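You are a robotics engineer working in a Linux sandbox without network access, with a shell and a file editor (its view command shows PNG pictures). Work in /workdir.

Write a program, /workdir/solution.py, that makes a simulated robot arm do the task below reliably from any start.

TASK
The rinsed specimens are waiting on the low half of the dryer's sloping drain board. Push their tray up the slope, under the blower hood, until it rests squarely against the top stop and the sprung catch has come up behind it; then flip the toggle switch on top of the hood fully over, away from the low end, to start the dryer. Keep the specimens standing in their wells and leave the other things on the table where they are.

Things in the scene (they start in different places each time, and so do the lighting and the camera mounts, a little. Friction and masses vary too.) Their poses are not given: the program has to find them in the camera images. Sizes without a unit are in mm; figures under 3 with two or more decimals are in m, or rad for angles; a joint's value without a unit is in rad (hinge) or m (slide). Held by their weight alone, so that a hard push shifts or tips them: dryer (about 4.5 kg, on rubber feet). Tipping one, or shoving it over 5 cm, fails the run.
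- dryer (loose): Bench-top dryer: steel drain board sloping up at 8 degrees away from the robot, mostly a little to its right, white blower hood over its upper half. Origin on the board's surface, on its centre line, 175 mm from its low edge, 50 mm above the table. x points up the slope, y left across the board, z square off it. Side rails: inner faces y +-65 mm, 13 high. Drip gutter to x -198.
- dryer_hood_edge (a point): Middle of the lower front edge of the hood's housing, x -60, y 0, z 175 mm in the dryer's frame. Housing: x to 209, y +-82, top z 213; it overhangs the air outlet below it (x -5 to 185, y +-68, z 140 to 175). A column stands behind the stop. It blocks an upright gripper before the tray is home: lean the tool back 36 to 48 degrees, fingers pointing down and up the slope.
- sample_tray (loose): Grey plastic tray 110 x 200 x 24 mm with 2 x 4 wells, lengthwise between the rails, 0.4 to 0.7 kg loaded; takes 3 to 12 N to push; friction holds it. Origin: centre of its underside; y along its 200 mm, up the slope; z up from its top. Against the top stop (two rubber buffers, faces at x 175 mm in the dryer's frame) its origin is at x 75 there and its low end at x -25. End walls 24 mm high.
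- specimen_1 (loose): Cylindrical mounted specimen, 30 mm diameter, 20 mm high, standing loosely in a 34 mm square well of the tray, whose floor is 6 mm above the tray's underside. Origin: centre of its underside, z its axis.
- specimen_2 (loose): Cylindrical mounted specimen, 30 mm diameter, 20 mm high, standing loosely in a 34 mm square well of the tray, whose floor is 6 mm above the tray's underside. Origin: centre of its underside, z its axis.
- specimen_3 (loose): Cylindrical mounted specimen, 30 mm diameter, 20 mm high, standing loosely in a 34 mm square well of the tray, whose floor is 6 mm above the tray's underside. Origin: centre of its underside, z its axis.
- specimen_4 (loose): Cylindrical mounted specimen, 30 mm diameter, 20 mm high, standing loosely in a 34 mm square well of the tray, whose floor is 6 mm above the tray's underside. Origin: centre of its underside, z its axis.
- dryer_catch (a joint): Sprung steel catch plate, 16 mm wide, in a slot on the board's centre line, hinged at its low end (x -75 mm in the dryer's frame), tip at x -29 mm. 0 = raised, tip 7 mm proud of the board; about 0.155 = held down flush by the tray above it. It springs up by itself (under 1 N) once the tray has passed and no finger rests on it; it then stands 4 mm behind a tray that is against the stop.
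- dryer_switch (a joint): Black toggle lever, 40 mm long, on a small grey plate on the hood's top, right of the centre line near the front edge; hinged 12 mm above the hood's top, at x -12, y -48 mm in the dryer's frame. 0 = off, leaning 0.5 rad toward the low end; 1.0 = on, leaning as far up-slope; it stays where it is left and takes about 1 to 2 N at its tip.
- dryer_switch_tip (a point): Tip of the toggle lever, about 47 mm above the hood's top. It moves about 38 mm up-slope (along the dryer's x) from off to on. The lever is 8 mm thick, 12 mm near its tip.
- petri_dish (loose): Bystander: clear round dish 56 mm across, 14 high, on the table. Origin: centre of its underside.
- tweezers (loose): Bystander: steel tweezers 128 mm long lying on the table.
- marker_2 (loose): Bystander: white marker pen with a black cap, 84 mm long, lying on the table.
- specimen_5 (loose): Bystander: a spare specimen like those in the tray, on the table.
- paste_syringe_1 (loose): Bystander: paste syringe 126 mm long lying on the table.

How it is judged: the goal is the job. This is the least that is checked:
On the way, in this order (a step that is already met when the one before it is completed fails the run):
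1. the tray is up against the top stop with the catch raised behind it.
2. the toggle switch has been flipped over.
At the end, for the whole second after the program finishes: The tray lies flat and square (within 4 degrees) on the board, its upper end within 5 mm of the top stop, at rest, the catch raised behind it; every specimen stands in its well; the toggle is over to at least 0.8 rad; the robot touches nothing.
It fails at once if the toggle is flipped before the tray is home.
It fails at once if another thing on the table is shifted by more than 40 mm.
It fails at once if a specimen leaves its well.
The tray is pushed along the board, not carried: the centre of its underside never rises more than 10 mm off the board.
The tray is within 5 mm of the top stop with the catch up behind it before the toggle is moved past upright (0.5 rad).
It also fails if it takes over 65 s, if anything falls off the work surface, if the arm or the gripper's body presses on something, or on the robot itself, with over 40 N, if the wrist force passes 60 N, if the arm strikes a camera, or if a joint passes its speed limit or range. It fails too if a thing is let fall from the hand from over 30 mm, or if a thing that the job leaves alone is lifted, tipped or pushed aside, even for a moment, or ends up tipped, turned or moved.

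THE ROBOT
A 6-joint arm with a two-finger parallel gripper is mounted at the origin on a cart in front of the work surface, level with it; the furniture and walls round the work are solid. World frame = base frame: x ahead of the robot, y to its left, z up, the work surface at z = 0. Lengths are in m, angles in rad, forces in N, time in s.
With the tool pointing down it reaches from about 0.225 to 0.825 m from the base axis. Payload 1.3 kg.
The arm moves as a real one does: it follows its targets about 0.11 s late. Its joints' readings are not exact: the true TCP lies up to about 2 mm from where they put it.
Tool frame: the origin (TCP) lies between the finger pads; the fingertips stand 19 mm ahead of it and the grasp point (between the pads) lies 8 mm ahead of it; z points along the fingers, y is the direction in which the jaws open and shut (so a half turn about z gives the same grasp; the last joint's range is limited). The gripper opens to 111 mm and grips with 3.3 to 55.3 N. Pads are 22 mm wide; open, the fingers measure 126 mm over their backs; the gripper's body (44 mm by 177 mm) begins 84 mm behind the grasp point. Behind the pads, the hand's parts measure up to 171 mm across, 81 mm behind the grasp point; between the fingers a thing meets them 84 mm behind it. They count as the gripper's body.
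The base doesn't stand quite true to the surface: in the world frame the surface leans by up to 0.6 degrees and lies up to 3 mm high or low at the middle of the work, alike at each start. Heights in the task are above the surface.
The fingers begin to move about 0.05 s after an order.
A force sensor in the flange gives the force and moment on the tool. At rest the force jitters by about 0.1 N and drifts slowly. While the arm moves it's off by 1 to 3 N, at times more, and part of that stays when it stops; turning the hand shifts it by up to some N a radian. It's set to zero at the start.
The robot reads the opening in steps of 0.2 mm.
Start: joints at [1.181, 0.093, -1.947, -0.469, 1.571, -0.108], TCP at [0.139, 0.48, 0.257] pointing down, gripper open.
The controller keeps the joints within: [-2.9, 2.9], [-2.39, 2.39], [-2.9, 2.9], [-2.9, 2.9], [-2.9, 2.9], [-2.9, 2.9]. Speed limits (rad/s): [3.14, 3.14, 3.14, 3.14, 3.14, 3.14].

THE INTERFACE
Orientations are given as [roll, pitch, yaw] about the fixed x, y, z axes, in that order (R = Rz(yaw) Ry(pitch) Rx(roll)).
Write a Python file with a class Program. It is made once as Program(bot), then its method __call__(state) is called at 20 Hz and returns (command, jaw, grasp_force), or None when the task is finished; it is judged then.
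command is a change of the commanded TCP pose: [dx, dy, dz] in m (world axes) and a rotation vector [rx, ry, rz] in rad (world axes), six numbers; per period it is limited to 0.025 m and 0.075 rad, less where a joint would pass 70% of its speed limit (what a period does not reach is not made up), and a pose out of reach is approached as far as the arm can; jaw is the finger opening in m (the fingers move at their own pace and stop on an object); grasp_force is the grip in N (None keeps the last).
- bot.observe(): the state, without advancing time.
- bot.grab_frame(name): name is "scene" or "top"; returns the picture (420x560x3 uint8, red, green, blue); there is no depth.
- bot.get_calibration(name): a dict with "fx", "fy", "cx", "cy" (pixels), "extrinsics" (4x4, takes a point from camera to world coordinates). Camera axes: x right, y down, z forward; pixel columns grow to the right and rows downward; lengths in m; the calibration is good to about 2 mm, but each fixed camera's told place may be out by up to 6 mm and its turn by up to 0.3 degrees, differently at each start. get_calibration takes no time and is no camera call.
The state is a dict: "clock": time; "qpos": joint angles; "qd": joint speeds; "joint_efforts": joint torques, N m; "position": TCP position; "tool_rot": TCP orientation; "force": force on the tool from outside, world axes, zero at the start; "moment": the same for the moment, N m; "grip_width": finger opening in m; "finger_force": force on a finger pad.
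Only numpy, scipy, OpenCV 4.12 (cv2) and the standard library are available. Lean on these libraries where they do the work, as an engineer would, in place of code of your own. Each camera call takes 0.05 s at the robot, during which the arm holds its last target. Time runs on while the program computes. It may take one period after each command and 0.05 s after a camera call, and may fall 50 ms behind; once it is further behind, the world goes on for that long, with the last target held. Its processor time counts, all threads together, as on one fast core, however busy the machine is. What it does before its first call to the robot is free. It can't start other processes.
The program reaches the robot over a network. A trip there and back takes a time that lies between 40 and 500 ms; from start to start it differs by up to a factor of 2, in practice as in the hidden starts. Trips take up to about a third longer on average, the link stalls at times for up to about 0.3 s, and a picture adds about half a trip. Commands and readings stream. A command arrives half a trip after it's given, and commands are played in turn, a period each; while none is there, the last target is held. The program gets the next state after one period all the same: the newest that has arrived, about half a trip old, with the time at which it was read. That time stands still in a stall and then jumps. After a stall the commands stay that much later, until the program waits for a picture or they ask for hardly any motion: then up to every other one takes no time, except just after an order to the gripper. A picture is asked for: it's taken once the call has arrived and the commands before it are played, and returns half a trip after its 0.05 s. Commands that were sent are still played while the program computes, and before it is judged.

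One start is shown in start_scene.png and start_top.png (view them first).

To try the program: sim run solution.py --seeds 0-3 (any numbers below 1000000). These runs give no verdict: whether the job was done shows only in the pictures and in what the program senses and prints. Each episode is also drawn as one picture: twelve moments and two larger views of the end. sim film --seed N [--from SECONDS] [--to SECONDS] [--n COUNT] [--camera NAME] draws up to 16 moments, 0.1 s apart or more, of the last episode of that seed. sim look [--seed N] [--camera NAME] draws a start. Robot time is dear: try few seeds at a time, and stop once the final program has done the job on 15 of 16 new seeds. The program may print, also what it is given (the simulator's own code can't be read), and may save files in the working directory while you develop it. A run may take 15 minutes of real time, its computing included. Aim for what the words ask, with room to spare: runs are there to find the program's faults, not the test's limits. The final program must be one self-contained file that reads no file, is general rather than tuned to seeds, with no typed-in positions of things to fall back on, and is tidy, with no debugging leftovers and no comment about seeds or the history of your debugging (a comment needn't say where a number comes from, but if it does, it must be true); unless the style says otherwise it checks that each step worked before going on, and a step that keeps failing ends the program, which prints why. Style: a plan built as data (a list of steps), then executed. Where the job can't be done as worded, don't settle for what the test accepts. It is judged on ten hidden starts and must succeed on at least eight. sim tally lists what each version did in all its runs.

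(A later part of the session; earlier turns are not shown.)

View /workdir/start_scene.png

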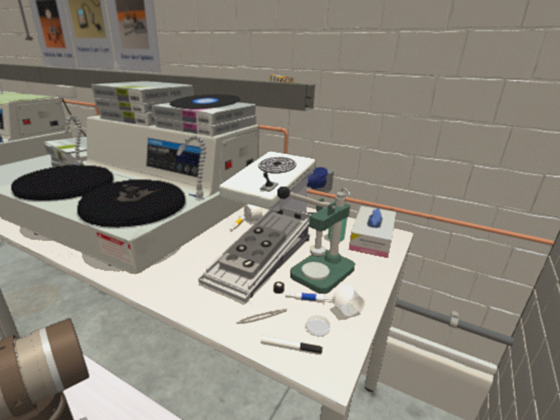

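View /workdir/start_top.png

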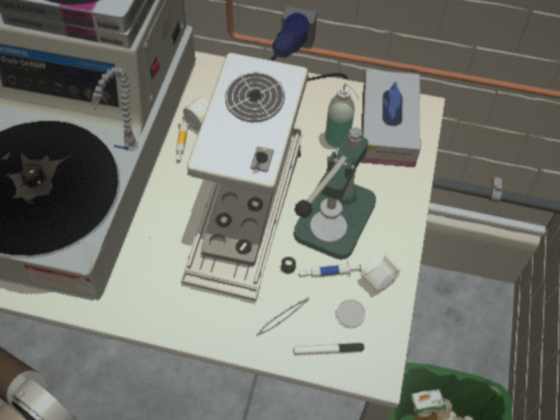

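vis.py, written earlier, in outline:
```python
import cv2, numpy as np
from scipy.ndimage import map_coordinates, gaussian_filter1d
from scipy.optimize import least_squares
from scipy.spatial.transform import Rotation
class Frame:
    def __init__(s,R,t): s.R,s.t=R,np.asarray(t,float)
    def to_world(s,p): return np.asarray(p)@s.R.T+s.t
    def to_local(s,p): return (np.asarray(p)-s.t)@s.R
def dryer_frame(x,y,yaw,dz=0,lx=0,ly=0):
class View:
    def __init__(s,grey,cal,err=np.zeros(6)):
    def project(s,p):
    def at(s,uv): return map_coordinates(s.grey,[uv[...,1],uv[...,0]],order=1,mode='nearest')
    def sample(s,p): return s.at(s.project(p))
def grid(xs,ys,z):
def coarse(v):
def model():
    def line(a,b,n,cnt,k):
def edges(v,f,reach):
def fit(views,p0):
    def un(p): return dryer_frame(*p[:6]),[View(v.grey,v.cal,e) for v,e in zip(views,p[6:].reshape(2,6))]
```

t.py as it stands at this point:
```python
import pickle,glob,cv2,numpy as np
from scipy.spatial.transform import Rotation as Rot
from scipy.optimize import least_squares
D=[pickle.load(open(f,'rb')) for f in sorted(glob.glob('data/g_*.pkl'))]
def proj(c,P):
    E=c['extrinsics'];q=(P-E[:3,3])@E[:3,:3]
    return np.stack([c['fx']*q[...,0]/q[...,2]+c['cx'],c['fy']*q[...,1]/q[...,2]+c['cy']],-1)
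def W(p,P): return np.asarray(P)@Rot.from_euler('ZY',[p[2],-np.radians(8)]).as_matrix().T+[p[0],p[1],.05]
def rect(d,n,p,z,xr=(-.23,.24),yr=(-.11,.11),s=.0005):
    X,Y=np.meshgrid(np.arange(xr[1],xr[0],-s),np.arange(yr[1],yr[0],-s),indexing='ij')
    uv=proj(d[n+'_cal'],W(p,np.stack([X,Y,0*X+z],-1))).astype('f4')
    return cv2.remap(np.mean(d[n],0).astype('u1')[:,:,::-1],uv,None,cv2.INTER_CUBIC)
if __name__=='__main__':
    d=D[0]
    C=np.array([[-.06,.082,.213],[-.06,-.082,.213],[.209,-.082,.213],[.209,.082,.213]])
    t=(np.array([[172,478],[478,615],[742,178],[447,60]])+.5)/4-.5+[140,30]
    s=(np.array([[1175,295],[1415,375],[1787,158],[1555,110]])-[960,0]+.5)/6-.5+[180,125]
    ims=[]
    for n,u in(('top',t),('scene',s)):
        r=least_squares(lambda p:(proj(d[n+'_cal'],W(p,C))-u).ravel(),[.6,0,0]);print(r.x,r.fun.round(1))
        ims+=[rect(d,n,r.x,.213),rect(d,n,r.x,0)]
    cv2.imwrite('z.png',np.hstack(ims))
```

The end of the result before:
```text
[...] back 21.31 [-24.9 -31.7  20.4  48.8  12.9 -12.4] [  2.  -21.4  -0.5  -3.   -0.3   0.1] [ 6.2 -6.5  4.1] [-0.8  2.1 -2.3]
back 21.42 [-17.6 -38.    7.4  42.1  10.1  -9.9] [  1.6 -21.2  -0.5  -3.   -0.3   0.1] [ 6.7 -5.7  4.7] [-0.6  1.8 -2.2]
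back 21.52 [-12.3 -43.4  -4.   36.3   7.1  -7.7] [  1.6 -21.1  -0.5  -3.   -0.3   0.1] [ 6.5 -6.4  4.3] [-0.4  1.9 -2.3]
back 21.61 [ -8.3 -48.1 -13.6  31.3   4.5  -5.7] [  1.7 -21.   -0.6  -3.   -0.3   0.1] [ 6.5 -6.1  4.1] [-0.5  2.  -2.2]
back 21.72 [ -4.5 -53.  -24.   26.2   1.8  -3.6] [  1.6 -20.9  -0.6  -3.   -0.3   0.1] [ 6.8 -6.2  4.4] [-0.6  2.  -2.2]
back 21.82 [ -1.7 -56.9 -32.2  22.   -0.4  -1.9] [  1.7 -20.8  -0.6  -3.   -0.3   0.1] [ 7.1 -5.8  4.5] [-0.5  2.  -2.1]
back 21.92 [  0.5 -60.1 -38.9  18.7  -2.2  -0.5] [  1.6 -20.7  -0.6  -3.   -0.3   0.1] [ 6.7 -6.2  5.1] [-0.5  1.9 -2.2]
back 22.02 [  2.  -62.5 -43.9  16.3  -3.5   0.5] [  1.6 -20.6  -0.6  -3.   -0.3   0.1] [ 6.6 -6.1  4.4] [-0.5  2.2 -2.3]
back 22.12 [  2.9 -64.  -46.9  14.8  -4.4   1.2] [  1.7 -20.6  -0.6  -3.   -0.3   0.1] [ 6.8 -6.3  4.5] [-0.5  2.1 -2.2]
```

```bash
cd /workdir; cat > t4.py <<'E'
from vis import *
from t import D
np.set_printoptions(precision=1,suppress=True,linewidth=200)
ims=[];im2=[]
for k,d in enumerate(D):
    vs=[View(np.mean(d[n],(0,3)).astype('f4'),d[n+'_cal']) for n in('top','scene')]
    p,(f,vs),r,ok=fit(vs,coarse(vs[0])[1:])
    xs=np.arange(-.2,.2,.001);ys=np.arange(-.06,.06,.001)
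    o=np.hypot(*np.mgrid[-22:23,-22:23]);a=(abs(o-12)<2);b=abs(o-19)<2
    out=[]
    for v in vs:
        g=np.log(v.sample(f.to_world(grid(xs,ys,.026)))+5)
        m=cv2.filter2D(g,-1,b/b.sum()-a/a.sum());pk=[]
        for i in range(4 if v is vs[1] else 2):
            mm=m if v is vs[1] else m[:140]
            i,j=np.unravel_index(mm.argmax(),mm.shape);pk.append((i-200,j-60,int(m[i,j]*100)));cv2.circle(m,(int(j),int(i)),25,-1,-1)
        out.append(np.array(sorted(pk)).tolist())
    e=[]
    for v in vs:
        g=np.log(v.sample(f.to_world(grid(xs,np.arange(-.04,.04,.002),0)))).mean(1);dg=-np.gradient(g)
        x0=out[1][0][0]-27+200;e.append(x0-10+dg[x0-10:x0+10].argmax()-200)
    print(out,e,(f.to_world([[-.23,.09,.1],[-.3,0,.1]])*1e3).ravel())
d=D[0];c=d['top_cal'];E=c['extrinsics']
for uv,z in(((98,295),.03),((88,268),.13),((198,10),.13),((150,125),.13),((310,213),.25),((404,385),0),((0,320),0)):
    r=E[:3,:3]@[(uv[0]-c['cx'])/c['fx'],(uv[1]-c['cy'])/c['fy'],1];print(uv,(E[:3,3]+r*(z-E[2,3])/r[2])*1e3)
E
python3 t4.py
```

```text
[[[-105, -56, 22], [-82, -25, 77]], [[-80, -22, 33], [-34, 31, 28], [62, 32, 28], [162, 15, 26]]] [np.int64(-109), np.int64(-107)] [461.1 196.8 117.8 370.2 128.8 107.9]
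[[[-122, -25, 87], [-72, 29, 86]], [[-115, -23, 57], [-67, 29, 47], [-22, -27, 49], [27, 25, 38]]] [np.int64(-152), np.int64(-148)] [422.  170.8 116.7 353.1  80.5 106.6]
[[[-93, -24, 92], [-91, 32, 36]], [[-92, -23, 61], [-42, 29, 51], [4, -26, 45], [52, 27, 47]]] [np.int64(-119), np.int64(-117)] [437.  199.1 117.3 347.8 128.7 107.2]
[[[-119, -27, 94], [-70, 26, 89]], [[-114, -26, 68], [-66, 27, 57], [-19, -28, 47], [28, 24, 40]]] [np.int64(-146), np.int64(-140)] [406.3 158.1 116.1 328.6  75.2 106.5]
[[[-92, -29, 98], [-90, 27, 31]], [[-90, -28, 43], [-42, 24, 28], [5, -30, 27], [53, 22, 26]]] [np.int64(-119), np.int64(-118)] [467.  211.3 117.1 377.5 141.4 107.4]
[[[-119, -28, 99], [-69, 25, 95]], [[-115, -27, 68], [-115, 26, 42], [-66, 26, 55], [-19, -28, 52]]] [np.int64(-144), np.int64(-140)] [449.7 214.  118.6 364.6 138.6 109. ]
[[[-200, 48, 14], [-74, -27, 50]], [[-72, -26, 35], [-24, 29, 31], [24, -26, 33], [71, 26, 29]]] [np.int64(-100), np.int64(-97)] [438.  181.5 117.6 355.5 103.5 107.6]
[[[-107, -26, 99], [-61, 28, 92]], [[-144, 12, 26], [-106, 29, 37], [-105, -24, 49], [-59, 30, 28]]] [np.int64(-181), np.int64(-164)] [446.4 227.4 117.4 360.1 153.5 107.4]
[[[-200, 14, 24], [-87, -25, 92]], [[-86, -26, 57], [-40, 29, 47], [10, -22, 49], [55, 32, 43]]] [np.int64(-114), np.int64(-112)] [446.6 151.8 116.7 373.7  64.8 106.6]
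[[[-102, 34, 25], [-78, -29, 84]], [[-113, 18, 26], [-75, -28, 38], [159, 24, 26], [162, -42, 27]]] [np.int64(-149), np.int64(-141)] [410.1 188.8 119.1 337.7 101.2 109.5]
[[[-96, -33, 65], [-61, 7, 18]], [[-93, -33, 41], [-46, 22, 20], [3, -31, 27], [160, 19, 20]]] [np.int64(-125), np.int64(-120)] [468.1 186.7 117.6 380.  115.  107.7]
[[[-118, -24, 92], [-68, 30, 93]], [[-120, -27, 64], [-71, 27, 54], [-24, -29, 50], [160, -60, 50]]] [np.int64(-144), np.int64(-157)] [436.6 219.2 113.7 346.  150.6 103.7]
(98, 295) [391.2 272.   30. ]
(88, 268) [396.7 272.4 130. ]
(198, 10) [1106.6  269.1  130. ]
(150, 125) [745.4 268.7 130. ]
(310, 213) [ 529.3 -109.9  250. ]
(404, 385) [ 357.1 -334.1    0. ]
(0, 320) [310.  449.7   0. ]
```

```bash
cd /workdir; cat > solution.py <<'E'
"""Push the specimen tray up the dryer's drain board to its stop, then switch the dryer on.

The dryer is found by fitting a model of its hood to both cameras' pictures; touch then gives the
board's height and the stop's place. The job is the list of steps made by Program.make_plan.
Lengths are in m and, unless called world, points are in the dryer's frame.
"""
from collections import namedtuple

import cv2
import numpy as np
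from scipy.interpolate import CubicSpline
from scipy.ndimage import gaussian_filter1d, map_coordinates, maximum_filter
from scipy.optimize import least_squares
from scipy.spatial.transform import Rotation, Slerp

PERIOD = 0.05
TIME_LIMIT = 63.0
X, Y, Z = np.eye(3)

# Dryer
SLOPE = np.radians(8)
ORIGIN_HEIGHT = 0.050
HOOD_CENTRE = np.array([0.075, 0, 0.213])
GRILLE_CENTRE, GRILLE_RADIUS = np.array([0.115, 0, 0.216]), 0.0557
PLATE_CENTRE, PLATE_HALF = np.array([-0.011, -0.048, 0.2175]), np.array([0.024, 0.017])
LEVER_HINGE = np.array([-0.012, -0.048, 0.225])
LEVER_RADIUS, LEVER_LEAN = 0.004, 0.5

# Tray; its place is given as the x of its low end
TRAY_HOME = -0.025
WELL_ROWS = 0.028 + 0.048 * np.arange(4)
WELL_COLUMNS = (-0.027, 0.027)
SPECIMEN_TOP = 0.026

# Gripper
TIP_AHEAD, PAD_HALF_WIDTH, FINGER_THICKNESS = 0.019, 0.011, 0.0075
GRIP_FORCE = 20.0

# Pushing the tray: two fingers, one on each side of the catch, keep it square
PUSH_JAW = 0.060
PUSH_TILT = np.radians(41) - SLOPE
PUSH_NOSE = TIP_AHEAD * np.sin(PUSH_TILT) + PAD_HALF_WIDTH * np.cos(PUSH_TILT)  # ahead of the TCP
PUSH_HEEL = TIP_AHEAD * np.cos(PUSH_TILT) + PAD_HALF_WIDTH * np.sin(PUSH_TILT)  # below the TCP
PUSH_CLEARANCE = 0.005
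STAND_OFF = 0.012
ROOM_TO_TOUCH = -0.125  # with the tray above this, the fingers can touch down clear of the gutter

# Flipping the toggle: shut fingers, turned so that the flat back of one meets the lever
FLIP_TILT = np.radians(15) - SLOPE
FLIP_NOSE = TIP_AHEAD * np.sin(FLIP_TILT) + FINGER_THICKNESS * np.cos(FLIP_TILT)
FLIP_REACH = 0.026  # fingertip above the hinge


class StepFailed(Exception):
    """A step's check did not pass."""


# ---------------------------------------------------------------- geometry

class Frame:
    """A rigid frame in the world."""

    def __init__(self, axes, origin):
        self.axes, self.origin = axes, np.asarray(origin, float)

    def to_world(self, points):
        return np.asarray(points) @ self.axes.T + self.origin

    def to_local(self, points):
        return (np.asarray(points) - self.origin) @ self.axes


def dryer_frame(x, y, yaw, rise=0.0, lean_x=0.0, lean_y=0.0):
    """The dryer's frame on a table that may lie a little high and lean a little."""
    turn = Rotation.from_rotvec([lean_x, lean_y, 0]) * Rotation.from_euler("ZY", [yaw, -SLOPE])
    return Frame(turn.as_matrix(), [x, y, ORIGIN_HEIGHT + rise])


def tool_rotation(dryer, tilt, twist=0.0):
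    """Fingers down and up the slope, `tilt` off the board's normal; at no twist the jaws open across it."""
    return Rotation.from_matrix(dryer.axes) * Rotation.from_euler("YXZ", [-tilt, np.pi, twist])


def grid(xs, ys, z):
    return np.stack(np.broadcast_arrays(xs[:, None], ys[None], z), axis=-1)


# ---------------------------------------------------------------- vision

class View:
    """A grey picture and its camera; `error` shifts and turns the camera from its told pose."""

    def __init__(self, grey, calibration, error=(0,) * 6):
        self.grey, self.calibration = grey, calibration
        pose = np.asarray(calibration["extrinsics"])
        self.frame = Frame(Rotation.from_rotvec(error[3:]).as_matrix() @ pose[:3, :3], pose[:3, 3] + error[:3])

    def corrected(self, error):
        return View(self.grey, self.calibration, error)

    def project(self, world):
        p, c = self.frame.to_local(world), self.calibration
        return p[..., :2] / p[..., 2:] * [c["fx"], c["fy"]] + [c["cx"], c["cy"]]

    def at(self, pixels):
        return map_coordinates(self.grey, [pixels[..., 1], pixels[..., 0]], order=1, mode="nearest")

    def sample(self, world):
        return self.at(self.project(world))

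    def log_sample(self, world):
        """Log brightness, whose differences are much the same in light and in shadow."""
        return np.log(self.sample(world) + 5)


def hood_edges():
    """Points on the edges of the hood's top, grille and switch plate, with normals from dark to light."""
    angles = np.linspace(0, 2 * np.pi, 48, endpoint=False)
    radial = np.c_[np.cos(angles), np.sin(angles), 0 * angles]
    points, normals = [GRILLE_CENTRE + GRILLE_RADIUS * radial], [radial]
    lines = [([0.208, 0, 0.211], 0.065, -X, 14), ([-0.058, 0, 0.211], 0.065, X, 14),
             ([0.073, -0.081, 0.211], 0.118, Y, 22), ([0.073, 0.080, 0.211], 0.118, -Y, 22)]
    for side in (-1, 1):
        lines += [(PLATE_CENTRE + side * PLATE_HALF[0] * X, 0.011, side * X, 6),
                  (PLATE_CENTRE + side * PLATE_HALF[1] * Y, 0.018, side * Y, 8)]
    for middle, half_length, normal, count in lines:
        points.append(middle + np.outer(np.linspace(-half_length, half_length, count), np.cross(Z, normal)))
        normals.append(np.tile(normal, (count, 1)))
    return np.vstack(points), np.vstack(normals)


EDGE_POINTS, EDGE_NORMALS = hood_edges()
# Expected sizes of the table's rise and lean, then of each camera's shift and turn
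ERROR_SIZES = np.array([0.002, 0.005, 0.005] + ([0.0035] * 3 + [0.002] * 3) * 2)


def search_hood(top):
    """Rough (x, y, yaw) of the dryer, by matching the hood's top over all the table within reach."""
    step, half = 0.004, 36
    xs, ys = np.arange(0.25, 1.1, step), np.arange(-0.45, 0.45, step)
    plan_view = top.sample(grid(xs, ys, dryer_frame(0, 0, 0).to_world(HOOD_CENTRE)[2]))
    offsets = np.arange(-half, half + 1) * step
    matches = []
    for yaw in np.radians(np.arange(-45, 46, 3)):
        frame = dryer_frame(0, 0, yaw)
        centre = frame.to_world(HOOD_CENTRE)
        local = frame.to_local(centre + grid(offsets, offsets, 0))[..., :2]
        on_hood = (abs(local - HOOD_CENTRE[:2]) < [0.128, 0.076]).all(-1)
        dark = np.linalg.norm(local - GRILLE_CENTRE[:2], axis=-1) < GRILLE_RADIUS
        dark |= (abs(local - PLATE_CENTRE[:2]) < PLATE_HALF).all(-1)
        score = cv2.matchTemplate(plan_view, np.float32(~dark), cv2.TM_CCOEFF_NORMED, mask=np.float32(on_hood))
        _, best, _, (j, i) = cv2.minMaxLoc(np.nan_to_num(score, nan=0, posinf=0, neginf=0))
        matches.append((best, xs[i + half] - centre[0], ys[j + half] - centre[1], yaw))
    return max(matches)[1:]


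def match_edges(view, dryer, reach, slide):
    """Pixel, pixel normal and validity of the picture's edge near each model edge point.

    The whole model may first slide by up to `slide` pixels; each point then looks `reach` to either side.
    """
    pixels = view.project(dryer.to_world(EDGE_POINTS))
    along = view.project(dryer.to_world(EDGE_POINTS + 0.001 * np.cross(Z, EDGE_NORMALS))) - pixels
    normals = along[:, ::-1] * [-1, 1] / np.linalg.norm(along, axis=1, keepdims=True)
    slid = pixels + np.mgrid[-slide:slide + 1, -slide:slide + 1].reshape(2, -1).T[:, None]
    pixels = slid[np.clip(view.at(slid + normals) - view.at(slid - normals), -40, 40).sum(1).argmax()]
    steps = np.arange(-reach, reach + 0.01, 0.1)
    profiles = view.at(pixels[:, None] + steps[:, None] * normals[:, None])
    slopes = gaussian_filter1d(profiles, 5, axis=1, order=1, mode="nearest") / 0.1
    return pixels + steps[slopes.argmax(1), None] * normals, normals, slopes.max(1) > 8


Fit = namedtuple("Fit", "parameters dryer views quality")


def fit_dryer(views, parameters):
    """Refine the dryer's pose (6 parameters) with both cameras' errors (6 each) on the hood's edges."""
    def unpack(p):
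        return dryer_frame(*p[:6]), [v.corrected(e) for v, e in zip(views, p[6:].reshape(2, 6))]

    def misses(p, matches):
        dryer, corrected = unpack(p)
        world = dryer.to_world(EDGE_POINTS)
        return np.array([((view.project(world) - pixels) * normals).sum(1) * valid
                         for view, (pixels, normals, valid) in zip(corrected, matches)])

    for reach, slide in ((3.5, 8), (3.5, 8), (2.5, 0), (2, 0)):
        dryer, corrected = unpack(parameters)
        matches = [match_edges(view, dryer, reach, slide) for view in corrected]
        parameters = least_squares(lambda p: np.r_[misses(p, matches).ravel(), 0.7 * p[3:] / ERROR_SIZES],
                                   parameters, loss="soft_l1", f_scale=0.7, x_scale=0.003, ftol=1e-4).x
    agree = (abs(misses(parameters, matches)) < 1) & [valid for _, _, valid in matches]
    return Fit(parameters, *unpack(parameters), agree.mean(1).min())


def specimen_evidence(view, dryer, ends):
    """For each place of the tray and each row of wells, how well a specimen's dark rim shows there."""
    step = 0.0015
    xs, ys = np.arange(-0.2, 0.2, step), np.arange(-0.066, 0.066, step)
    picture = view.log_sample(dryer.to_world(grid(xs, ys, SPECIMEN_TOP)))
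    u, v = np.mgrid[-14:15, -14:15] * step
    radius, sector = np.hypot(u, v), np.floor(np.arctan2(v, u) * 4 / np.pi) % 8
    contrasts = []
    for k in range(8):
        rim, outside = ((abs(radius - r) < 0.002) & (sector == k) for r in (0.012, 0.019))
        contrasts.append(cv2.filter2D(picture, -1, outside / outside.sum() - rim / rim.sum()))
    # The weakest sectors count, so that the edge of a shadow is not taken for a rim.
    rims = maximum_filter(np.sort(contrasts, axis=0)[:4].mean(0), size=3)
    in_column = abs(ys[:, None] - WELL_COLUMNS).min(1) < 0.011
    return np.interp(ends[:, None] + WELL_ROWS, xs, rims[:, in_column].max(1)).clip(0, 0.3)


def find_tray(views, dryer):
    """The x of the tray's low end, from the specimens and the foot of the end wall; None if not seen."""
    ends = np.arange(-0.168, -0.012, 0.0005)
    top, _ = views
    board = top.log_sample(dryer.to_world(grid(ends, np.arange(-0.044, 0.045, 0.002), 0))).mean(1)
    wall_foot = -gaussian_filter1d(board, 2, order=1, mode="nearest")
    rims = sum(specimen_evidence(view, dryer, ends).sum(1) for view in views)
    best = (rims + 4 * maximum_filter(wall_foot, 9)).argmax()
    if rims[best] < 0.4:
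        return None
    near = abs(ends - ends[best]) < 0.007
    return ends[near][wall_foot[near].argmax()]


def find_lever_angle(scene, dryer):
    """The toggle's joint angle: the one that lays the lever on the darkest line in the picture."""
    angles = np.arange(-0.1, 1.21, 0.02)
    along = np.c_[np.sin(angles - LEVER_LEAN), 0 * angles, np.cos(angles - LEVER_LEAN)]
    points = LEVER_HINGE + along[:, None] * np.linspace(0.018, 0.038, 12)[:, None]
    return angles[gaussian_filter1d(scene.sample(dryer.to_world(points)).mean(1), 2).argmin()]


# ---------------------------------------------------------------- motion

class Arm:
    """Motion primitives: generators of one command per period, which keep track of the commanded pose."""

    def __init__(self, bot):
        self.bot = bot
        self.state = self.target = self.rotation = self.jaw = None
        self.call_times = []

    def adopt_measured_pose(self):
        self.target = np.array(self.state["position"])
        self.rotation = Rotation.from_euler("xyz", self.state["tool_rot"])

    def grab(self, camera):
        """A picture, which is only taken once all the commands sent have been played."""
        before = self.bot.observe()["clock"]
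        picture = self.bot.grab_frame(camera)
        self.state = self.bot.observe()
        self.call_times.append(self.state["clock"] - before)
        return View(picture.mean(2, dtype=np.float32), self.bot.get_calibration(camera))

    @property
    def reaction_time(self):
        """From a touch until the arm has stopped: the link's round trip and the arm's own lag."""
        return max(np.median(self.call_times) - PERIOD, 0) / 1.5 + 0.2

    def creep_speed(self, overrun):
        """The speed at which the command runs on by about `overrun` after a touch."""
        return min(overrun / self.reaction_time, 0.007)

    def command(self, shift=(0, 0, 0), rotation=None):
        rotation = self.rotation if rotation is None else rotation
        turn = (rotation * self.rotation.inv()).as_rotvec()
        self.target, self.rotation = self.target + shift, rotation
        return np.r_[shift, turn]

    def settle(self):
        """Wait until the link has drained and the arm is at rest; return the force at rest."""
        self.grab("scene")
        forces = []
        for _ in range(6):
            yield self.command()
            forces.append(self.state["force"])
        return np.mean(forces[-3:], axis=0)

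    def move(self, world_points, rotation=None, speed=0.25):
        """A smooth free move through the points, ending in the given orientation."""
        rotation = self.rotation if rotation is None else rotation
        points = np.vstack([self.target, *world_points])
        lengths = np.r_[0, np.cumsum(np.linalg.norm(np.diff(points, axis=0), axis=1) + 1e-6)]
        path = CubicSpline(lengths / lengths[-1], points, bc_type="natural")
        turn = Slerp([0, 1], Rotation.concatenate([self.rotation, rotation]))
        duration = 0.3 + max(lengths[-1] / speed, (rotation * self.rotation.inv()).magnitude() / 0.7)
        for t in np.linspace(0, 1, int(duration / PERIOD) + 1)[1:]:
            share = min(t * t * (3 - 2 * t), 1.0)
            yield self.command(path(share) - self.target, turn(share))

    def slide(self, direction, line_point, goal, speed, blocked):
        """Slide along a world line until the measured TCP is `goal` past `line_point` or `blocked()`.

        Load and joint friction bend the arm off its target, so it is steered on the measured position.
        Returns whether it was blocked.
        """
        while not blocked():
            offset = self.state["position"] - line_point
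            progress = offset @ direction
            lead = (self.target - line_point) @ direction - progress
            if lead > 0.025 + speed * self.reaction_time:
                return True
            if progress + speed * (self.reaction_time - 0.1) >= goal:
                return False
            steer = np.clip(-0.8 * (offset - progress * direction), -0.004, 0.004)
            yield self.command((speed * direction + steer) * PERIOD)
        return True


# ---------------------------------------------------------------- the job

Step = namedtuple("Step", "name action check attempts", defaults=(None, 1))


class Program:
    def __init__(self, bot):
        self.arm = Arm(bot)
        self.fit = None
        self.tray = None                     # x of the tray's low end
        self.touch_offset = np.zeros(3)      # where touch puts the dryer, less where the cameras do
        self.commands = self.execute(self.make_plan())

    def make_plan(self):
        return [
            Step("find the dryer and the tray", self.survey, attempts=3),
            Step("bring the hand over the board", self.approach),
            Step("make room behind the tray", self.make_room),
            Step("feel the board's height", self.touch_board, attempts=2),
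            Step("push the tray home", self.push_home, self.check_tray, attempts=2),
            Step("flip the toggle", self.flip_toggle, self.check_toggle, attempts=2),
        ]

    def __call__(self, state):
        self.arm.state = state
        if self.arm.target is None:
            self.arm.adopt_measured_pose()
            self.arm.jaw = PUSH_JAW
        if state["clock"] > TIME_LIMIT:
            print("Stopped: out of time.")
            return None
        command = next(self.commands, None)
        return None if command is None else (command, self.arm.jaw, GRIP_FORCE)

    def execute(self, plan):
        for step in plan:
            for _ in range(step.attempts):
                try:
                    yield from step.action()
                    if step.check:
                        step.check()
                    break
                except StepFailed as failure:
                    print(f"Could not {step.name}: {failure}.")
            else:
                print("Stopped: the job is not done.")
                return
        print("Done: the tray is home and the dryer is on.")

    # -- helpers

    @property
    def dryer(self):
        return self.fit.dryer

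    def world(self, x, y, z):
        return self.dryer.to_world(self.touch_offset + [x, y, z])

    def tcp(self):
        return self.dryer.to_local(self.arm.state["position"]) - self.touch_offset

    def resistance(self, rest_force, axis):
        """The force against a motion along a dryer axis, beyond `rest_force`."""
        return (rest_force - self.arm.state["force"]) @ self.dryer.axes @ axis

    def behind_tray(self, height):
        """World TCP point with the fingers just behind the tray and `height` above the board."""
        return self.world(self.tray - STAND_OFF - PUSH_NOSE, 0, PUSH_HEEL + height)

    def push_to(self, tray_end, speed, blocked):
        line_point = self.world(-PUSH_NOSE, 0, PUSH_HEEL + PUSH_CLEARANCE)
        return (yield from self.arm.slide(self.dryer.axes @ X, line_point, tray_end, speed, blocked))

    def lower_behind_tray(self):
        """Come down to pushing height from above, where joint friction cannot leave the fingers low."""
        yield from self.arm.move([self.behind_tray(PUSH_CLEARANCE + 0.012)], speed=0.1)
        yield from self.arm.move([self.behind_tray(PUSH_CLEARANCE)], speed=0.03)
        return (yield from self.arm.settle())

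    def let_go_of_tray(self):
        """Back straight off, so that the fingers do not lift the tray's end."""
        self.tray = self.tcp()[0] + PUSH_NOSE
        yield from self.arm.move([self.behind_tray(PUSH_CLEARANCE + 0.002)], speed=0.04)

    def look(self):
        """Locate the dryer and the tray in fresh pictures."""
        views = [self.arm.grab("top"), self.arm.grab("scene")]
        guess = self.fit.parameters if self.fit else np.r_[search_hood(views[0]), np.zeros(15)]
        fit = fit_dryer(views, guess)
        if fit.quality < 0.6:
            raise StepFailed(f"only {fit.quality:.0%} of the hood's edges match the pictures")
        tray = find_tray(fit.views, fit.dryer)
        if tray is None:
            raise StepFailed("the tray's specimens are not to be seen")
        self.fit, self.tray = fit, tray

    # -- steps

    def survey(self):
        yield self.arm.command()
        self.look()
        print(f"Dryer at {self.dryer.origin.round(3)}, tray's low end at x {self.tray * 1e3:.0f} mm.")

    def approach(self):
        """Swing round the base, high above the things on the table, and come down behind the tray."""
        start, above = self.arm.target, self.behind_tray(0.16)
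        bearing = (start + above)[:2] / np.linalg.norm((start + above)[:2])
        radius = (np.linalg.norm(start[:2]) + np.linalg.norm(above[:2])) / 2
        via = np.r_[radius * bearing, max(start[2], above[2]) + 0.06]
        yield from self.arm.move([via, above], tool_rotation(self.dryer, PUSH_TILT))
        yield from self.arm.move([self.behind_tray(0.05)], speed=0.15)
        yield from self.arm.settle()
        if np.linalg.norm(self.arm.state["position"] - self.arm.target) > 0.025:
            raise StepFailed("the arm did not get there")
        # The arm starts sagged off its target; after a long move the two agree.
        self.arm.adopt_measured_pose()
        yield from self.arm.move([self.behind_tray(0.03)], tool_rotation(self.dryer, PUSH_TILT), speed=0.1)

    def make_room(self):
        if self.tray >= ROOM_TO_TOUCH:
            return
        rest = yield from self.lower_behind_tray()
        if (yield from self.push_to(ROOM_TO_TOUCH + 0.008, 0.015, lambda: self.resistance(rest, X) > 22)):
            raise StepFailed("the tray is stuck")
        yield from self.arm.settle()
        yield from self.let_go_of_tray()

    def touch_board(self):
        yield from self.arm.move([self.behind_tray(0.018)], speed=0.1)
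        yield from self.arm.move([self.behind_tray(0.009)], speed=0.03)
        rest = yield from self.arm.settle()
        touched = yield from self.arm.slide(self.dryer.axes @ -Z, self.behind_tray(0), 0.010,
                                            self.arm.creep_speed(0.003), lambda: self.resistance(rest, -Z) > 3)
        height = self.tcp()[2] - PUSH_HEEL
        yield from self.arm.move([self.behind_tray(height + 0.018)], speed=0.05)
        if not touched or abs(height) > 0.008:
            raise StepFailed("it is not where the cameras put it")
        self.touch_offset[2] += height
        print(f"Board felt {height * 1e3:+.1f} mm from where it was seen.")

    def push_home(self):
        self.arm.jaw = PUSH_JAW
        rest = yield from self.lower_behind_tray()
        loads = []

        def jammed():
            loads.append(self.resistance(rest, X))
            return loads[-1] > 22

        stuck = yield from self.push_to(TRAY_HOME - 0.011, 0.022, jammed)
        if not stuck:
            sliding = np.clip(np.median(loads[-12:]), 3, 14)
            at_stop = yield from self.push_to(TRAY_HOME + 0.012, self.arm.creep_speed(0.003),
                                              lambda: self.resistance(rest, X) > sliding + 7)
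        yield from self.arm.settle()
        reached = self.tcp()[0] + PUSH_NOSE
        yield from self.let_go_of_tray()
        yield from self.arm.move([self.world(-0.13, 0, 0.07), self.world(-0.17, 0, 0.17), self.world(-0.17, 0, 0.29)])
        if stuck or not at_stop:
            self.retreat_failed = True
        self.touch_offset[0] += reached - TRAY_HOME
        print(f"Stop felt {(reached - TRAY_HOME) * 1e3:+.1f} mm from where it was seen.")

    def check_tray(self):
        self.look()
        print(f"Tray seen {(TRAY_HOME - self.tray) * 1e3:.1f} mm from the stop.")

    def flip_toggle(self):
        self.arm.jaw = 0.0
        _, y, hinge_z = LEVER_HINGE
        z = hinge_z + FLIP_REACH + TIP_AHEAD * np.cos(FLIP_TILT)
        on_x = LEVER_HINGE[0] + FLIP_REACH * np.tan(LEVER_LEAN) - LEVER_RADIUS / np.cos(LEVER_LEAN) - FLIP_NOSE
        rotation = tool_rotation(self.dryer, FLIP_TILT, np.pi / 2)
        yield from self.arm.move([self.world(on_x - 0.075, y, z + 0.03)], rotation)
        yield from self.arm.move([self.world(on_x - 0.048, y, z)], speed=0.08)
        rest = yield from self.arm.settle()
        up_slope, on_point = self.dryer.axes @ X, self.world(on_x, y, z)

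        def at_end():
            return self.resistance(rest, X) > 6

        if not (yield from self.arm.slide(up_slope, on_point, -0.008, 0.015, at_end)):
            yield from self.arm.slide(up_slope, on_point, 0.008, self.arm.creep_speed(0.002), at_end)
        yield from self.arm.move([self.world(on_x - 0.03, y, z)], speed=0.06)
        yield from self.arm.move([self.world(on_x - 0.07, y, z + 0.06)])
        yield from self.arm.settle()

    def check_toggle(self):
        scene = self.arm.grab("scene").corrected(self.fit.parameters[12:])
        angle = find_lever_angle(scene, self.dryer)
        print(f"Toggle seen at {angle:.2f} rad.")
        if angle < 0.85:
            raise StepFailed("it is not fully over")
E
cat > mkdev.sh <<'E'
cp solution.py dev.py; cat >> dev.py <<'F'

import pickle,time
_P=Program
class Program(_P):
    def __init__(s,bot):
        super().__init__(bot);s.log=[];s.pics=[];g=s.arm.grab
        def grab(c):
            v=g(c);s.pics.append((c,v.grey.astype('f2'),v.calibration,s.arm.state['clock']));return v
        s.arm.grab=grab
    def __call__(s,st):
        r=super().__call__(st)
        tag=[];g=s.commands
        while g is not None and getattr(g,'gi_frame',None): tag.append(g.gi_code.co_name);g=g.gi_yieldfrom
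        s.log.append(('/'.join(tag[1:]),s.arm.state,s.arm.target.copy(),None if s.fit is None else s.fit.parameters,s.touch_offset.copy()))
        if r is None:
            n='/workdir/data/r_%d.pkl'%(time.time_ns()//1000000);print(n,'react %.2f'%s.arm.reaction_time)
            pickle.dump((s.log,s.pics),open(n,'wb'))
        return r
F
E
cat > t5.py <<'E'
from solution import *
from t import D
import time
for d in D:
    vs=[View(d[n][0].mean(2,dtype='f4'),d[n+'_cal']) for n in('top','scene')]
    t=time.time();F=fit_dryer(vs,np.r_[search_hood(vs[0]),np.zeros(15)]);x=find_tray(F.views,F.dryer)
    print(F.parameters[:3].round(4),F.quality.round(2),x,[specimen_evidence(v,F.dryer,np.array([x])).round(2) for v in F.views],find_lever_angle(F.views[1],F.dryer).round(2),round(time.time()-t,2))
print(tool_rotation(dryer_frame(0,0,0),PUSH_TILT).as_matrix())
E
python3 t5.py
```

```text
[ 0.6697  0.0452 -0.272 ] 0.97 -0.10949999999999996 [array([[0.3 , 0.3 , 0.14, 0.17]]), array([[0.21, 0.23, 0.2 , 0.22]])] 0.16 0.33
[0.6644 0.0823 0.0048] 0.94 -0.153 [array([[0.3 , 0.3 , 0.3 , 0.18]]), array([[0.01, 0.04, 0.06, 0.08]])] 0.1 0.31
[ 0.6495  0.053  -0.2463] 0.97 -0.11949999999999997 [array([[0.3 , 0.3 , 0.3 , 0.05]]), array([[0.3, 0.3, 0.3, 0.3]])] 0.12 0.32
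[ 0.6384  0.0451 -0.0974] 0.97 -0.1465 [array([[0.3, 0.3, 0.3, 0. ]]), array([[0.3 , 0.27, 0.3 , 0.29]])] 0.18 0.32
[ 0.6787  0.064  -0.2517] 0.91 -0.11949999999999997 [array([[0.3 , 0.3 , 0.3 , 0.08]]), array([[0.3 , 0.22, 0.21, 0.2 ]])] 0.12 0.31
[ 0.6704  0.0807 -0.1893] 0.88 -0.1445 [array([[0.3 , 0.3 , 0.3 , 0.07]]), array([[0.3, 0.3, 0.3, 0.3]])] 0.1 0.32
[ 0.6629  0.0552 -0.1567] 0.89 -0.09999999999999995 [array([[0.3 , 0.3 , 0.05, 0.07]]), array([[0.3 , 0.24, 0.28, 0.22]])] 0.12 0.29
[ 0.6644  0.0899 -0.2059] 0.91 -0.13449999999999998 [array([[0.3 , 0.3 , 0.3 , 0.02]]), array([[0.3 , 0.18, 0.18, 0.14]])] 0.14 0.33
[ 0.6845  0.0522 -0.0409] 0.94 -0.11449999999999996 [array([[0.3, 0.3, 0.3, 0. ]]), array([[0.3 , 0.3 , 0.3 , 0.28]])] 0.1 0.3
[ 0.648   0.0907 -0.0339] 0.97 -0.10449999999999995 [array([[0.3 , 0.3 , 0.22, 0.  ]]), array([[0.22, 0.16, 0.19, 0.15]])] 0.14 0.31
[ 0.6823  0.0439 -0.2316] 0.91 -0.12449999999999997 [array([[0.3 , 0.3 , 0.3 , 0.12]]), array([[0.26, 0.15, 0.15, 0.13]])] 0.16 0.34
[ 0.6471  0.0692 -0.2662] 0.88 -0.145 [array([[0.3 , 0.3 , 0.3 , 0.04]]), array([[0.3, 0.3, 0.3, 0.3]])] 0.1 0.32
[[ 7.54709580e-01 -8.03440590e-17  6.56059029e-01]
 [ 0.00000000e+00 -1.00000000e+00 -1.22464680e-16]
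 [ 6.56059029e-01  9.24252672e-17 -7.54709580e-01]]
```

```bash
cd /workdir; cat > t6.py <<'E'
from solution import *
from t import D
A=[[],[],[]]
for d in D:
    vs=[View(d[n][0].mean(2,dtype='f4'),d[n+'_cal']) for n in('top','scene')]
    F=fit_dryer(vs,np.r_[search_hood(vs[0]),np.zeros(15)])
    g=F.dryer.to_world(grid(np.arange(-.13,-.23,-.0005),np.arange(.1,-.1,-.0005),0))
    for a,v in zip(A,F.views):
        im=v.sample(g);im[90,::8]=0;im[::8,200]=0;a.append(im)
    g=grid(np.arange(.28,.20,-.0004),np.arange(-.06,.04,.0004),-.048)[...,[1,2,0]]
    im=F.views[1].sample(F.dryer.to_world(g))
    P=lambda x,z:(int((x+.06)/.0004),int((.28-z)/.0004))
    cv2.line(im,P(-.012,.225),P(-.012-.04*.479,.225+.04*.878),255);A[2].append(im)
rows=[np.hstack(a[i:i+4]) for i in(0,4,8) for a in A[:2]]+[np.hstack(A[2][i:i+6]+[np.zeros((A[2][0].shape[0],1600-6*A[2][0].shape[1]))]) for i in(0,6)]
cv2.imwrite('z.png',np.vstack(rows).astype('u1'))
E
python3 t6.py
```

View /workdir/z.png

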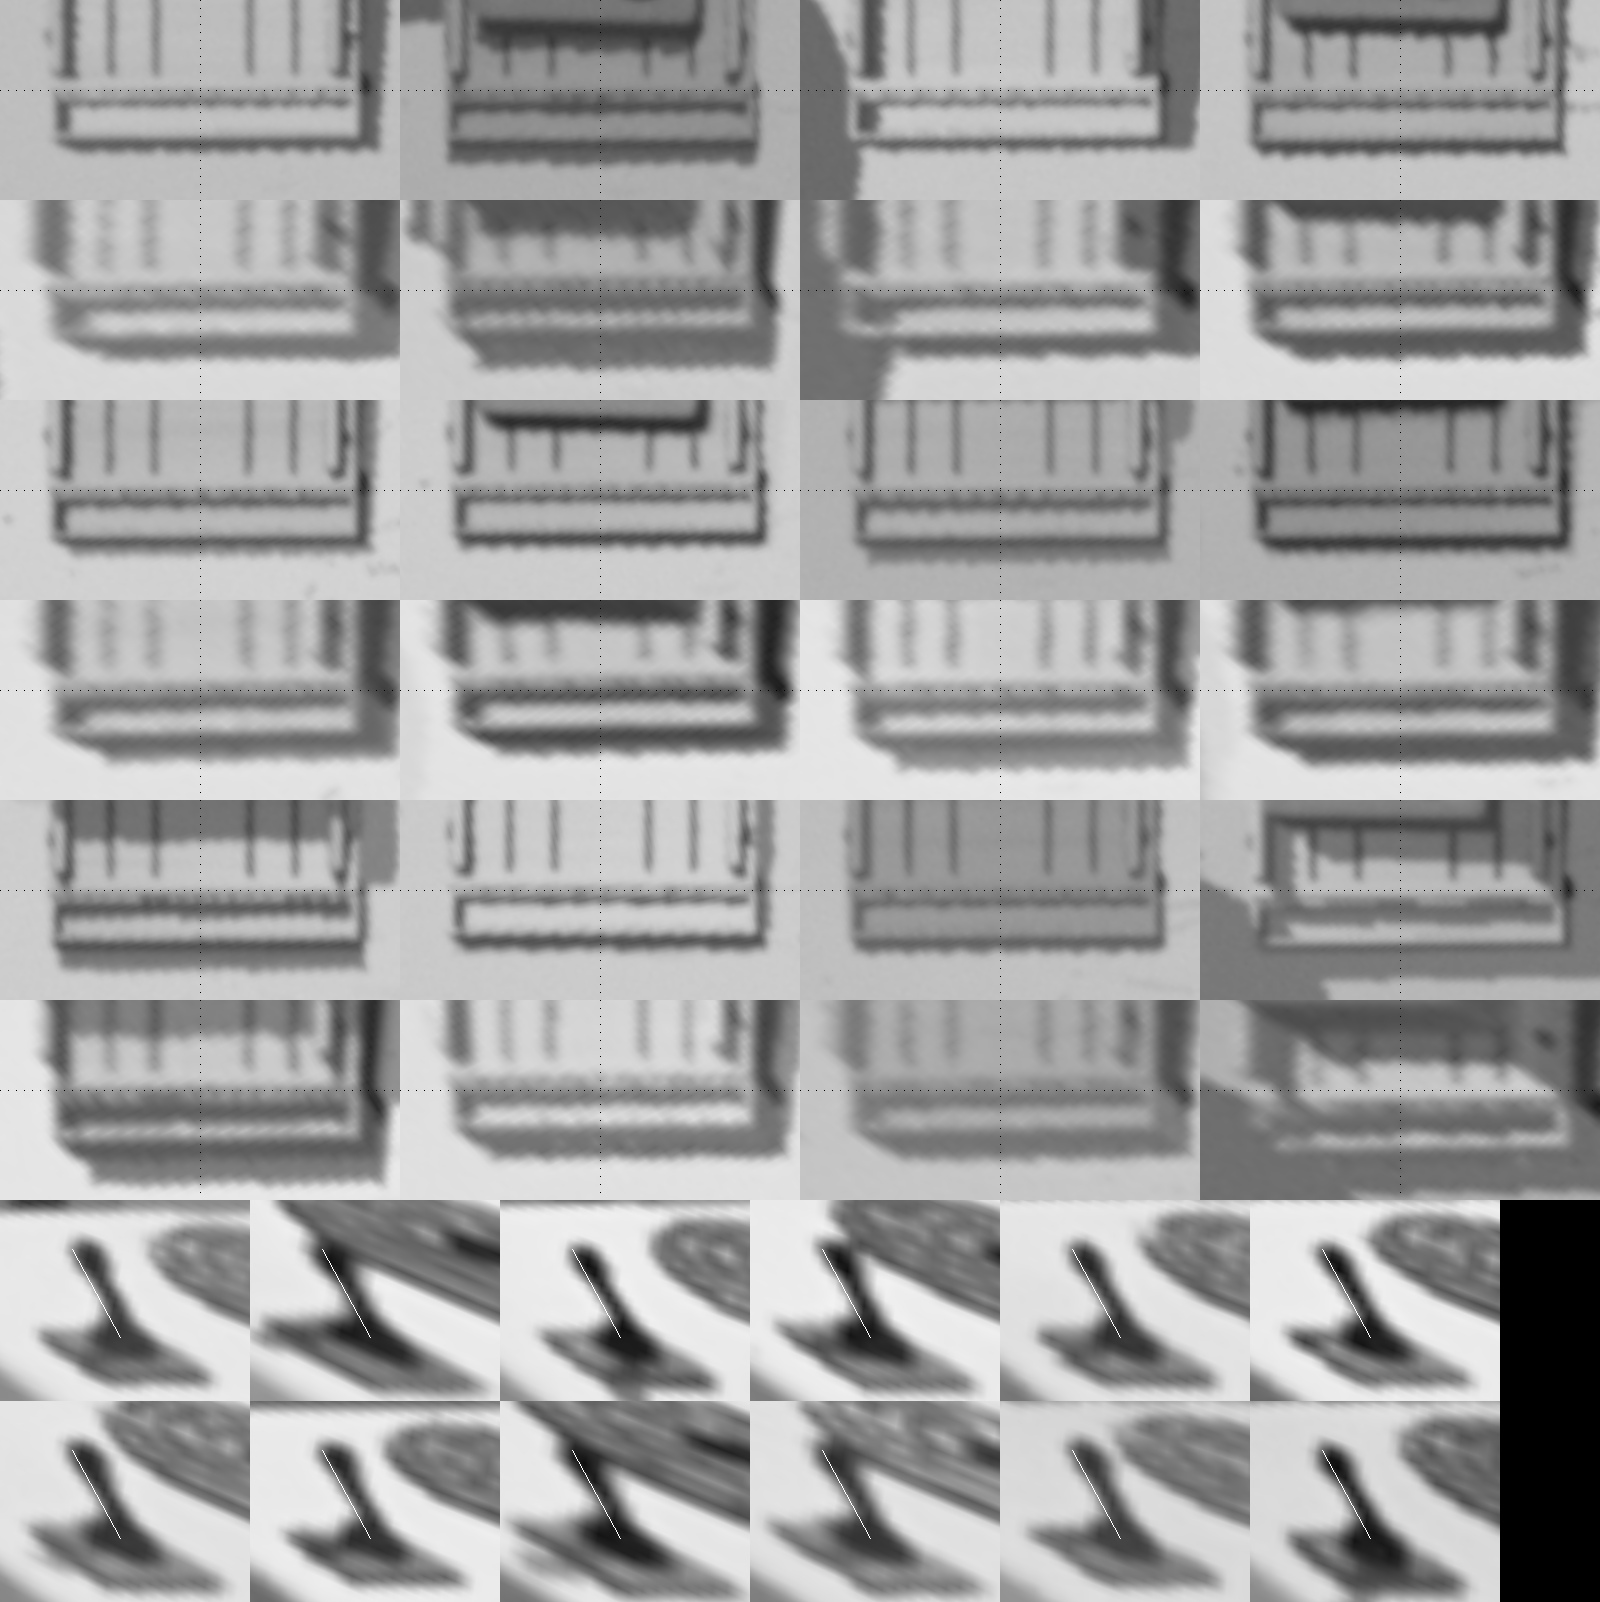

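```bash
cd /workdir; cat > t7.py <<'E'
import solution as S
from solution import *
from t import D
np.set_printoptions(precision=1,suppress=True,linewidth=200)
def model(m):
    m=m*1.0
    a=np.linspace(0,2*np.pi,48,endpoint=False);rad=np.c_[np.cos(a),np.sin(a),0*a]
    P=[np.array([.115+m[0],0,.216+m[1]])+(.0557+m[2])*rad];N=[rad]
    pc=np.array([-.012,-.048,.2175+m[3]]);ph=np.array([.024,.017])+m[4]
    L=[([.208+m[5],0,.211+m[6]],.065,-X,14),([-.058+m[7],0,.211+m[8]],.065,X,14),([.073,-.081+m[9],.211+m[8]],.118,Y,22),([.073,.080+m[10],.211+m[6]],.118,-Y,22)]
    for s in(-1,1):
        L+=[(pc+s*ph[0]*X,.011,s*X,6),(pc+s*ph[1]*Y,.018,s*Y,8)]
        for y in(-.046-m[11],-.023-m[12],.023+m[12],.046+m[11]): L.append(([-.16,y+s*(.002+m[14]),0],.003,s*Y,3))
    L.append(([-.198,0,-.004+m[13]],.055,X,20))
    for mid,h,n,c in L: P.append(mid+np.outer(np.linspace(-h,h,c),np.cross(Z,n)));N.append(np.tile(n,(c,1)))
    return np.vstack(P),np.vstack(N)
V=[[View(np.mean(d[n],(0,3)).astype('f4'),d[n+'_cal']) for n in('top','scene')] for d in D]
ps=[np.r_[search_hood(v[0]),np.zeros(15)] for v in V]
for usepp in(0,1):
  m=np.zeros(19)
  def sh(v,k,m):
    c=dict(v.calibration);c['cx']+=m[15+2*k]*200*usepp;c['cy']+=m[16+2*k]*200*usepp;return View(v.grey,c)
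  for it in range(3):
    S.EDGE_POINTS,S.EDGE_NORMALS=model(m);F=[fit_dryer([sh(x,k,m) for k,x in enumerate(v)],p) for v,p in zip(V,ps)];ps=[f.parameters for f in F]
    E=[[match_edges(v,f.dryer,2,0) for v in f.views] for f in F]
    def res(x):
        P=model(x[:19])[0];r=[x[:19]/.004]
        for p,vs,e in zip(x[19:].reshape(-1,18),V,E):
            w=dryer_frame(*p[:6]).to_world(P)
            for k,(v,er,(uv,n,ok)) in enumerate(zip(vs,p[6:].reshape(2,6),e)): r.append(((sh(v,k,x).corrected(er).project(w)-uv)*n).sum(1)*ok)
            r.append(p[3:]/ERROR_SIZES*.7)
        return np.concatenate(r)
    r=least_squares(res,np.r_[m,np.ravel(ps)],loss='soft_l1',f_scale=.5,x_scale=.003,ftol=1e-4);m=r.x[:19];print(m*1e3,r.cost)
  print(r.x[19:].reshape(-1,18)*1e3,[f.quality.round(2) for f in F])
E
python3 t7.py
```

```text
[-0.5 -0.3  0.1 -0.4 -0.  -1.2  0.7 -0.  -1.5  0.3 -0.7  0.   0.5  2.6  0.6  0.   0.  -0.  -0. ] 261.3238216369552
[-0.5 -0.3  0.1 -0.4 -0.  -1.2  0.7 -0.  -1.5  0.3 -0.7 -0.   0.5  2.6  0.6 -0.   0.   0.  -0. ] 261.0587029436544
[-0.5 -0.3  0.1 -0.4 -0.  -1.2  0.7 -0.  -1.5  0.3 -0.7  0.   0.5  2.6  0.6 -0.  -0.  -0.  -0. ] 260.4664110140199
[[ 670.    45.2 -270.6    0.4   -0.7    5.2   -3.1   -1.7   -0.4    1.4    0.1   -0.9    3.1    1.7   -0.7   -4.5    0.2    0.7]
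 [ 668.5   85.     6.4   -0.6    5.5    2.3    0.8   -3.5    1.     0.4   -2.4   -0.5   -0.8    3.5    0.9   -1.8    0.3    0.6]
 [ 650.2   53.5 -244.9    0.4   -0.2    1.8   -4.1    1.1   -4.1    1.3    0.2   -0.     4.1   -1.1    1.1   -0.8    0.4   -0.1]
 [ 640.9   47.3  -94.6    0.    -2.     2.9   -1.6    0.6   -2.2    3.4   -1.6    0.3    1.6   -0.6    2.1   -1.     1.6   -0.4]
 [ 681.4   64.7 -249.8   -0.6   -0.     3.4   -1.5    0.3    5.5    1.    -2.4    1.1    1.5   -0.3   -0.7   -0.7    0.8   -1.3]
 [ 678.3   84.  -187.5   -0.8    0.6    1.1    0.1    0.5    1.9    1.7   -1.5    1.    -0.1   -0.5    0.6   -1.     0.3   -1. ]
 [ 664.9   56.  -155.3    0.7   -1.3    1.5    0.2   -0.3   -1.1    2.5   -0.3   -0.4   -0.2    0.3   -1.    -4.2    0.6    0.4]
 [ 666.5   90.9 -204.7    0.1   -0.6    1.6   -0.2   -1.4   -3.1    1.9    1.2   -1.1    0.2    1.4    2.1   -2.5   -1.4    1.1]
 [ 681.7   50.4  -38.6    0.3   -0.3    4.6   -6.7   -1.5    0.8    1.2   -0.1    0.3    6.7    1.5   -2.2   -4.4    0.4   -0.5]
 [ 655.2   94.2  -32.3    0.5    0.8    2.4    0.6    1.3   -2.3    0.5   -2.1    0.2   -0.6   -1.3    0.2   -0.5    1.8   -0.1]
 [ 686.6   45.8 -229.4    0.1    2.8    2.9   -1.2   -0.4    1.2    0.8   -1.6    0.2    1.2    0.4   -1.9   -2.8    1.7   -0.3]
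 [ 637.2   63.2 -261.8   -0.8   -5.8    7.8    0.3   -0.1    3.2    0.2   -0.8    0.2   -0.3    0.1    0.2    0.6   -0.5   -0.2]] [np.float64(0.97), np.float64(0.96), np.float64(0.97), np.float64(0.97), np.float64(0.92), np.float64(0.91), np.float64(0.92), np.float64(0.95), np.float64(0.95), np.float64(0.97), np.float64(0.93), np.float64(0.84)]
[-0.4 -0.5  0.1 -0.5 -0.  -1.   0.4 -0.  -1.5  0.3 -0.7  0.   0.5  2.9  0.6  3.5  2.3 -1.2 -4.5] 259.72238748934046
[-0.4 -0.5  0.1 -0.5 -0.  -1.   0.4 -0.  -1.6  0.3 -0.7 -0.   0.5  2.8  0.6  3.6  2.3 -1.2 -4.4] 259.5833317264766
[-0.4 -0.5  0.1 -0.5 -0.  -1.   0.4 -0.  -1.6  0.3 -0.7 -0.   0.5  2.8  0.6  3.6  2.3 -1.2 -4.4] 259.2461125403392
[[ 669.5   45.6 -270.2    0.2   -0.1    5.9   -3.6   -2.4   -0.7    1.1    0.5   -1.3    3.6    2.4    0.1   -3.    -0.3    0.9]
 [ 667.7   85.1    6.7   -0.9    5.7    3.4    0.7   -4.5    0.9    0.1   -1.6   -0.6   -0.7    4.5    1.9   -1.    -0.1    0.6]
 [ 649.8   53.3 -245.     0.2   -0.4    2.2   -4.5    0.3   -4.8    0.7    0.5   -0.2    4.5   -0.3    2.3   -0.4   -0.1    0. ]
 [ 640.4   46.7  -94.4   -0.1   -2.7    3.5   -1.8    0.1   -2.2    2.1   -1.1    0.1    1.8   -0.1    3.3   -0.7    0.9   -0.2]
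 [ 680.8   64.6 -249.8   -1.    -0.1    4.1   -1.8   -0.5    5.1    0.4   -1.8    1.     1.8    0.5    0.3   -0.2    0.4   -1.2]
 [ 677.7   83.9 -187.3   -1.2    0.5    1.9   -0.2   -0.1    1.6    0.9   -0.9    0.8    0.2    0.1    1.7   -0.6   -0.2   -0.8]
 [ 664.4   56.  -154.9    0.5   -1.2    2.3   -0.2   -1.    -1.4    1.9    0.    -0.7    0.2    1.    -0.1   -3.1    0.1    0.6]
 [ 666.2   90.8 -204.2    0.    -0.5    2.1   -0.5   -2.1   -3.2    1.3    1.6   -1.4    0.5    2.1    3.1   -1.7   -2.3    1.3]
 [ 681.1   50.8  -38.3    0.2    0.1    5.6   -7.1   -2.2    0.5    0.9    0.2    0.     7.1    2.2   -1.1   -3.2    0.    -0.2]
 [ 654.8   94.2  -32.1    0.2    0.7    3.     0.4    0.4   -2.6   -0.    -1.6    0.    -0.4   -0.4    1.2   -0.     1.     0. ]
 [ 686.2   46.  -228.9    0.     3.1    3.5   -1.4   -1.2    1.     0.4   -1.     0.     1.4    1.2   -1.1   -1.7    0.9   -0.1]
 [ 636.8   63.2 -261.4   -1.3   -5.7    8.4    0.    -0.9    2.6   -0.3   -0.4    0.    -0.     0.9    1.2    1.1   -1.1   -0. ]] [np.float64(0.97), np.float64(0.96), np.float64(0.98), np.float64(0.97), np.float64(0.92), np.float64(0.91), np.float64(0.92), np.float64(0.96), np.float64(0.96), np.float64(0.97), np.float64(0.93), np.float64(0.84)]
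```

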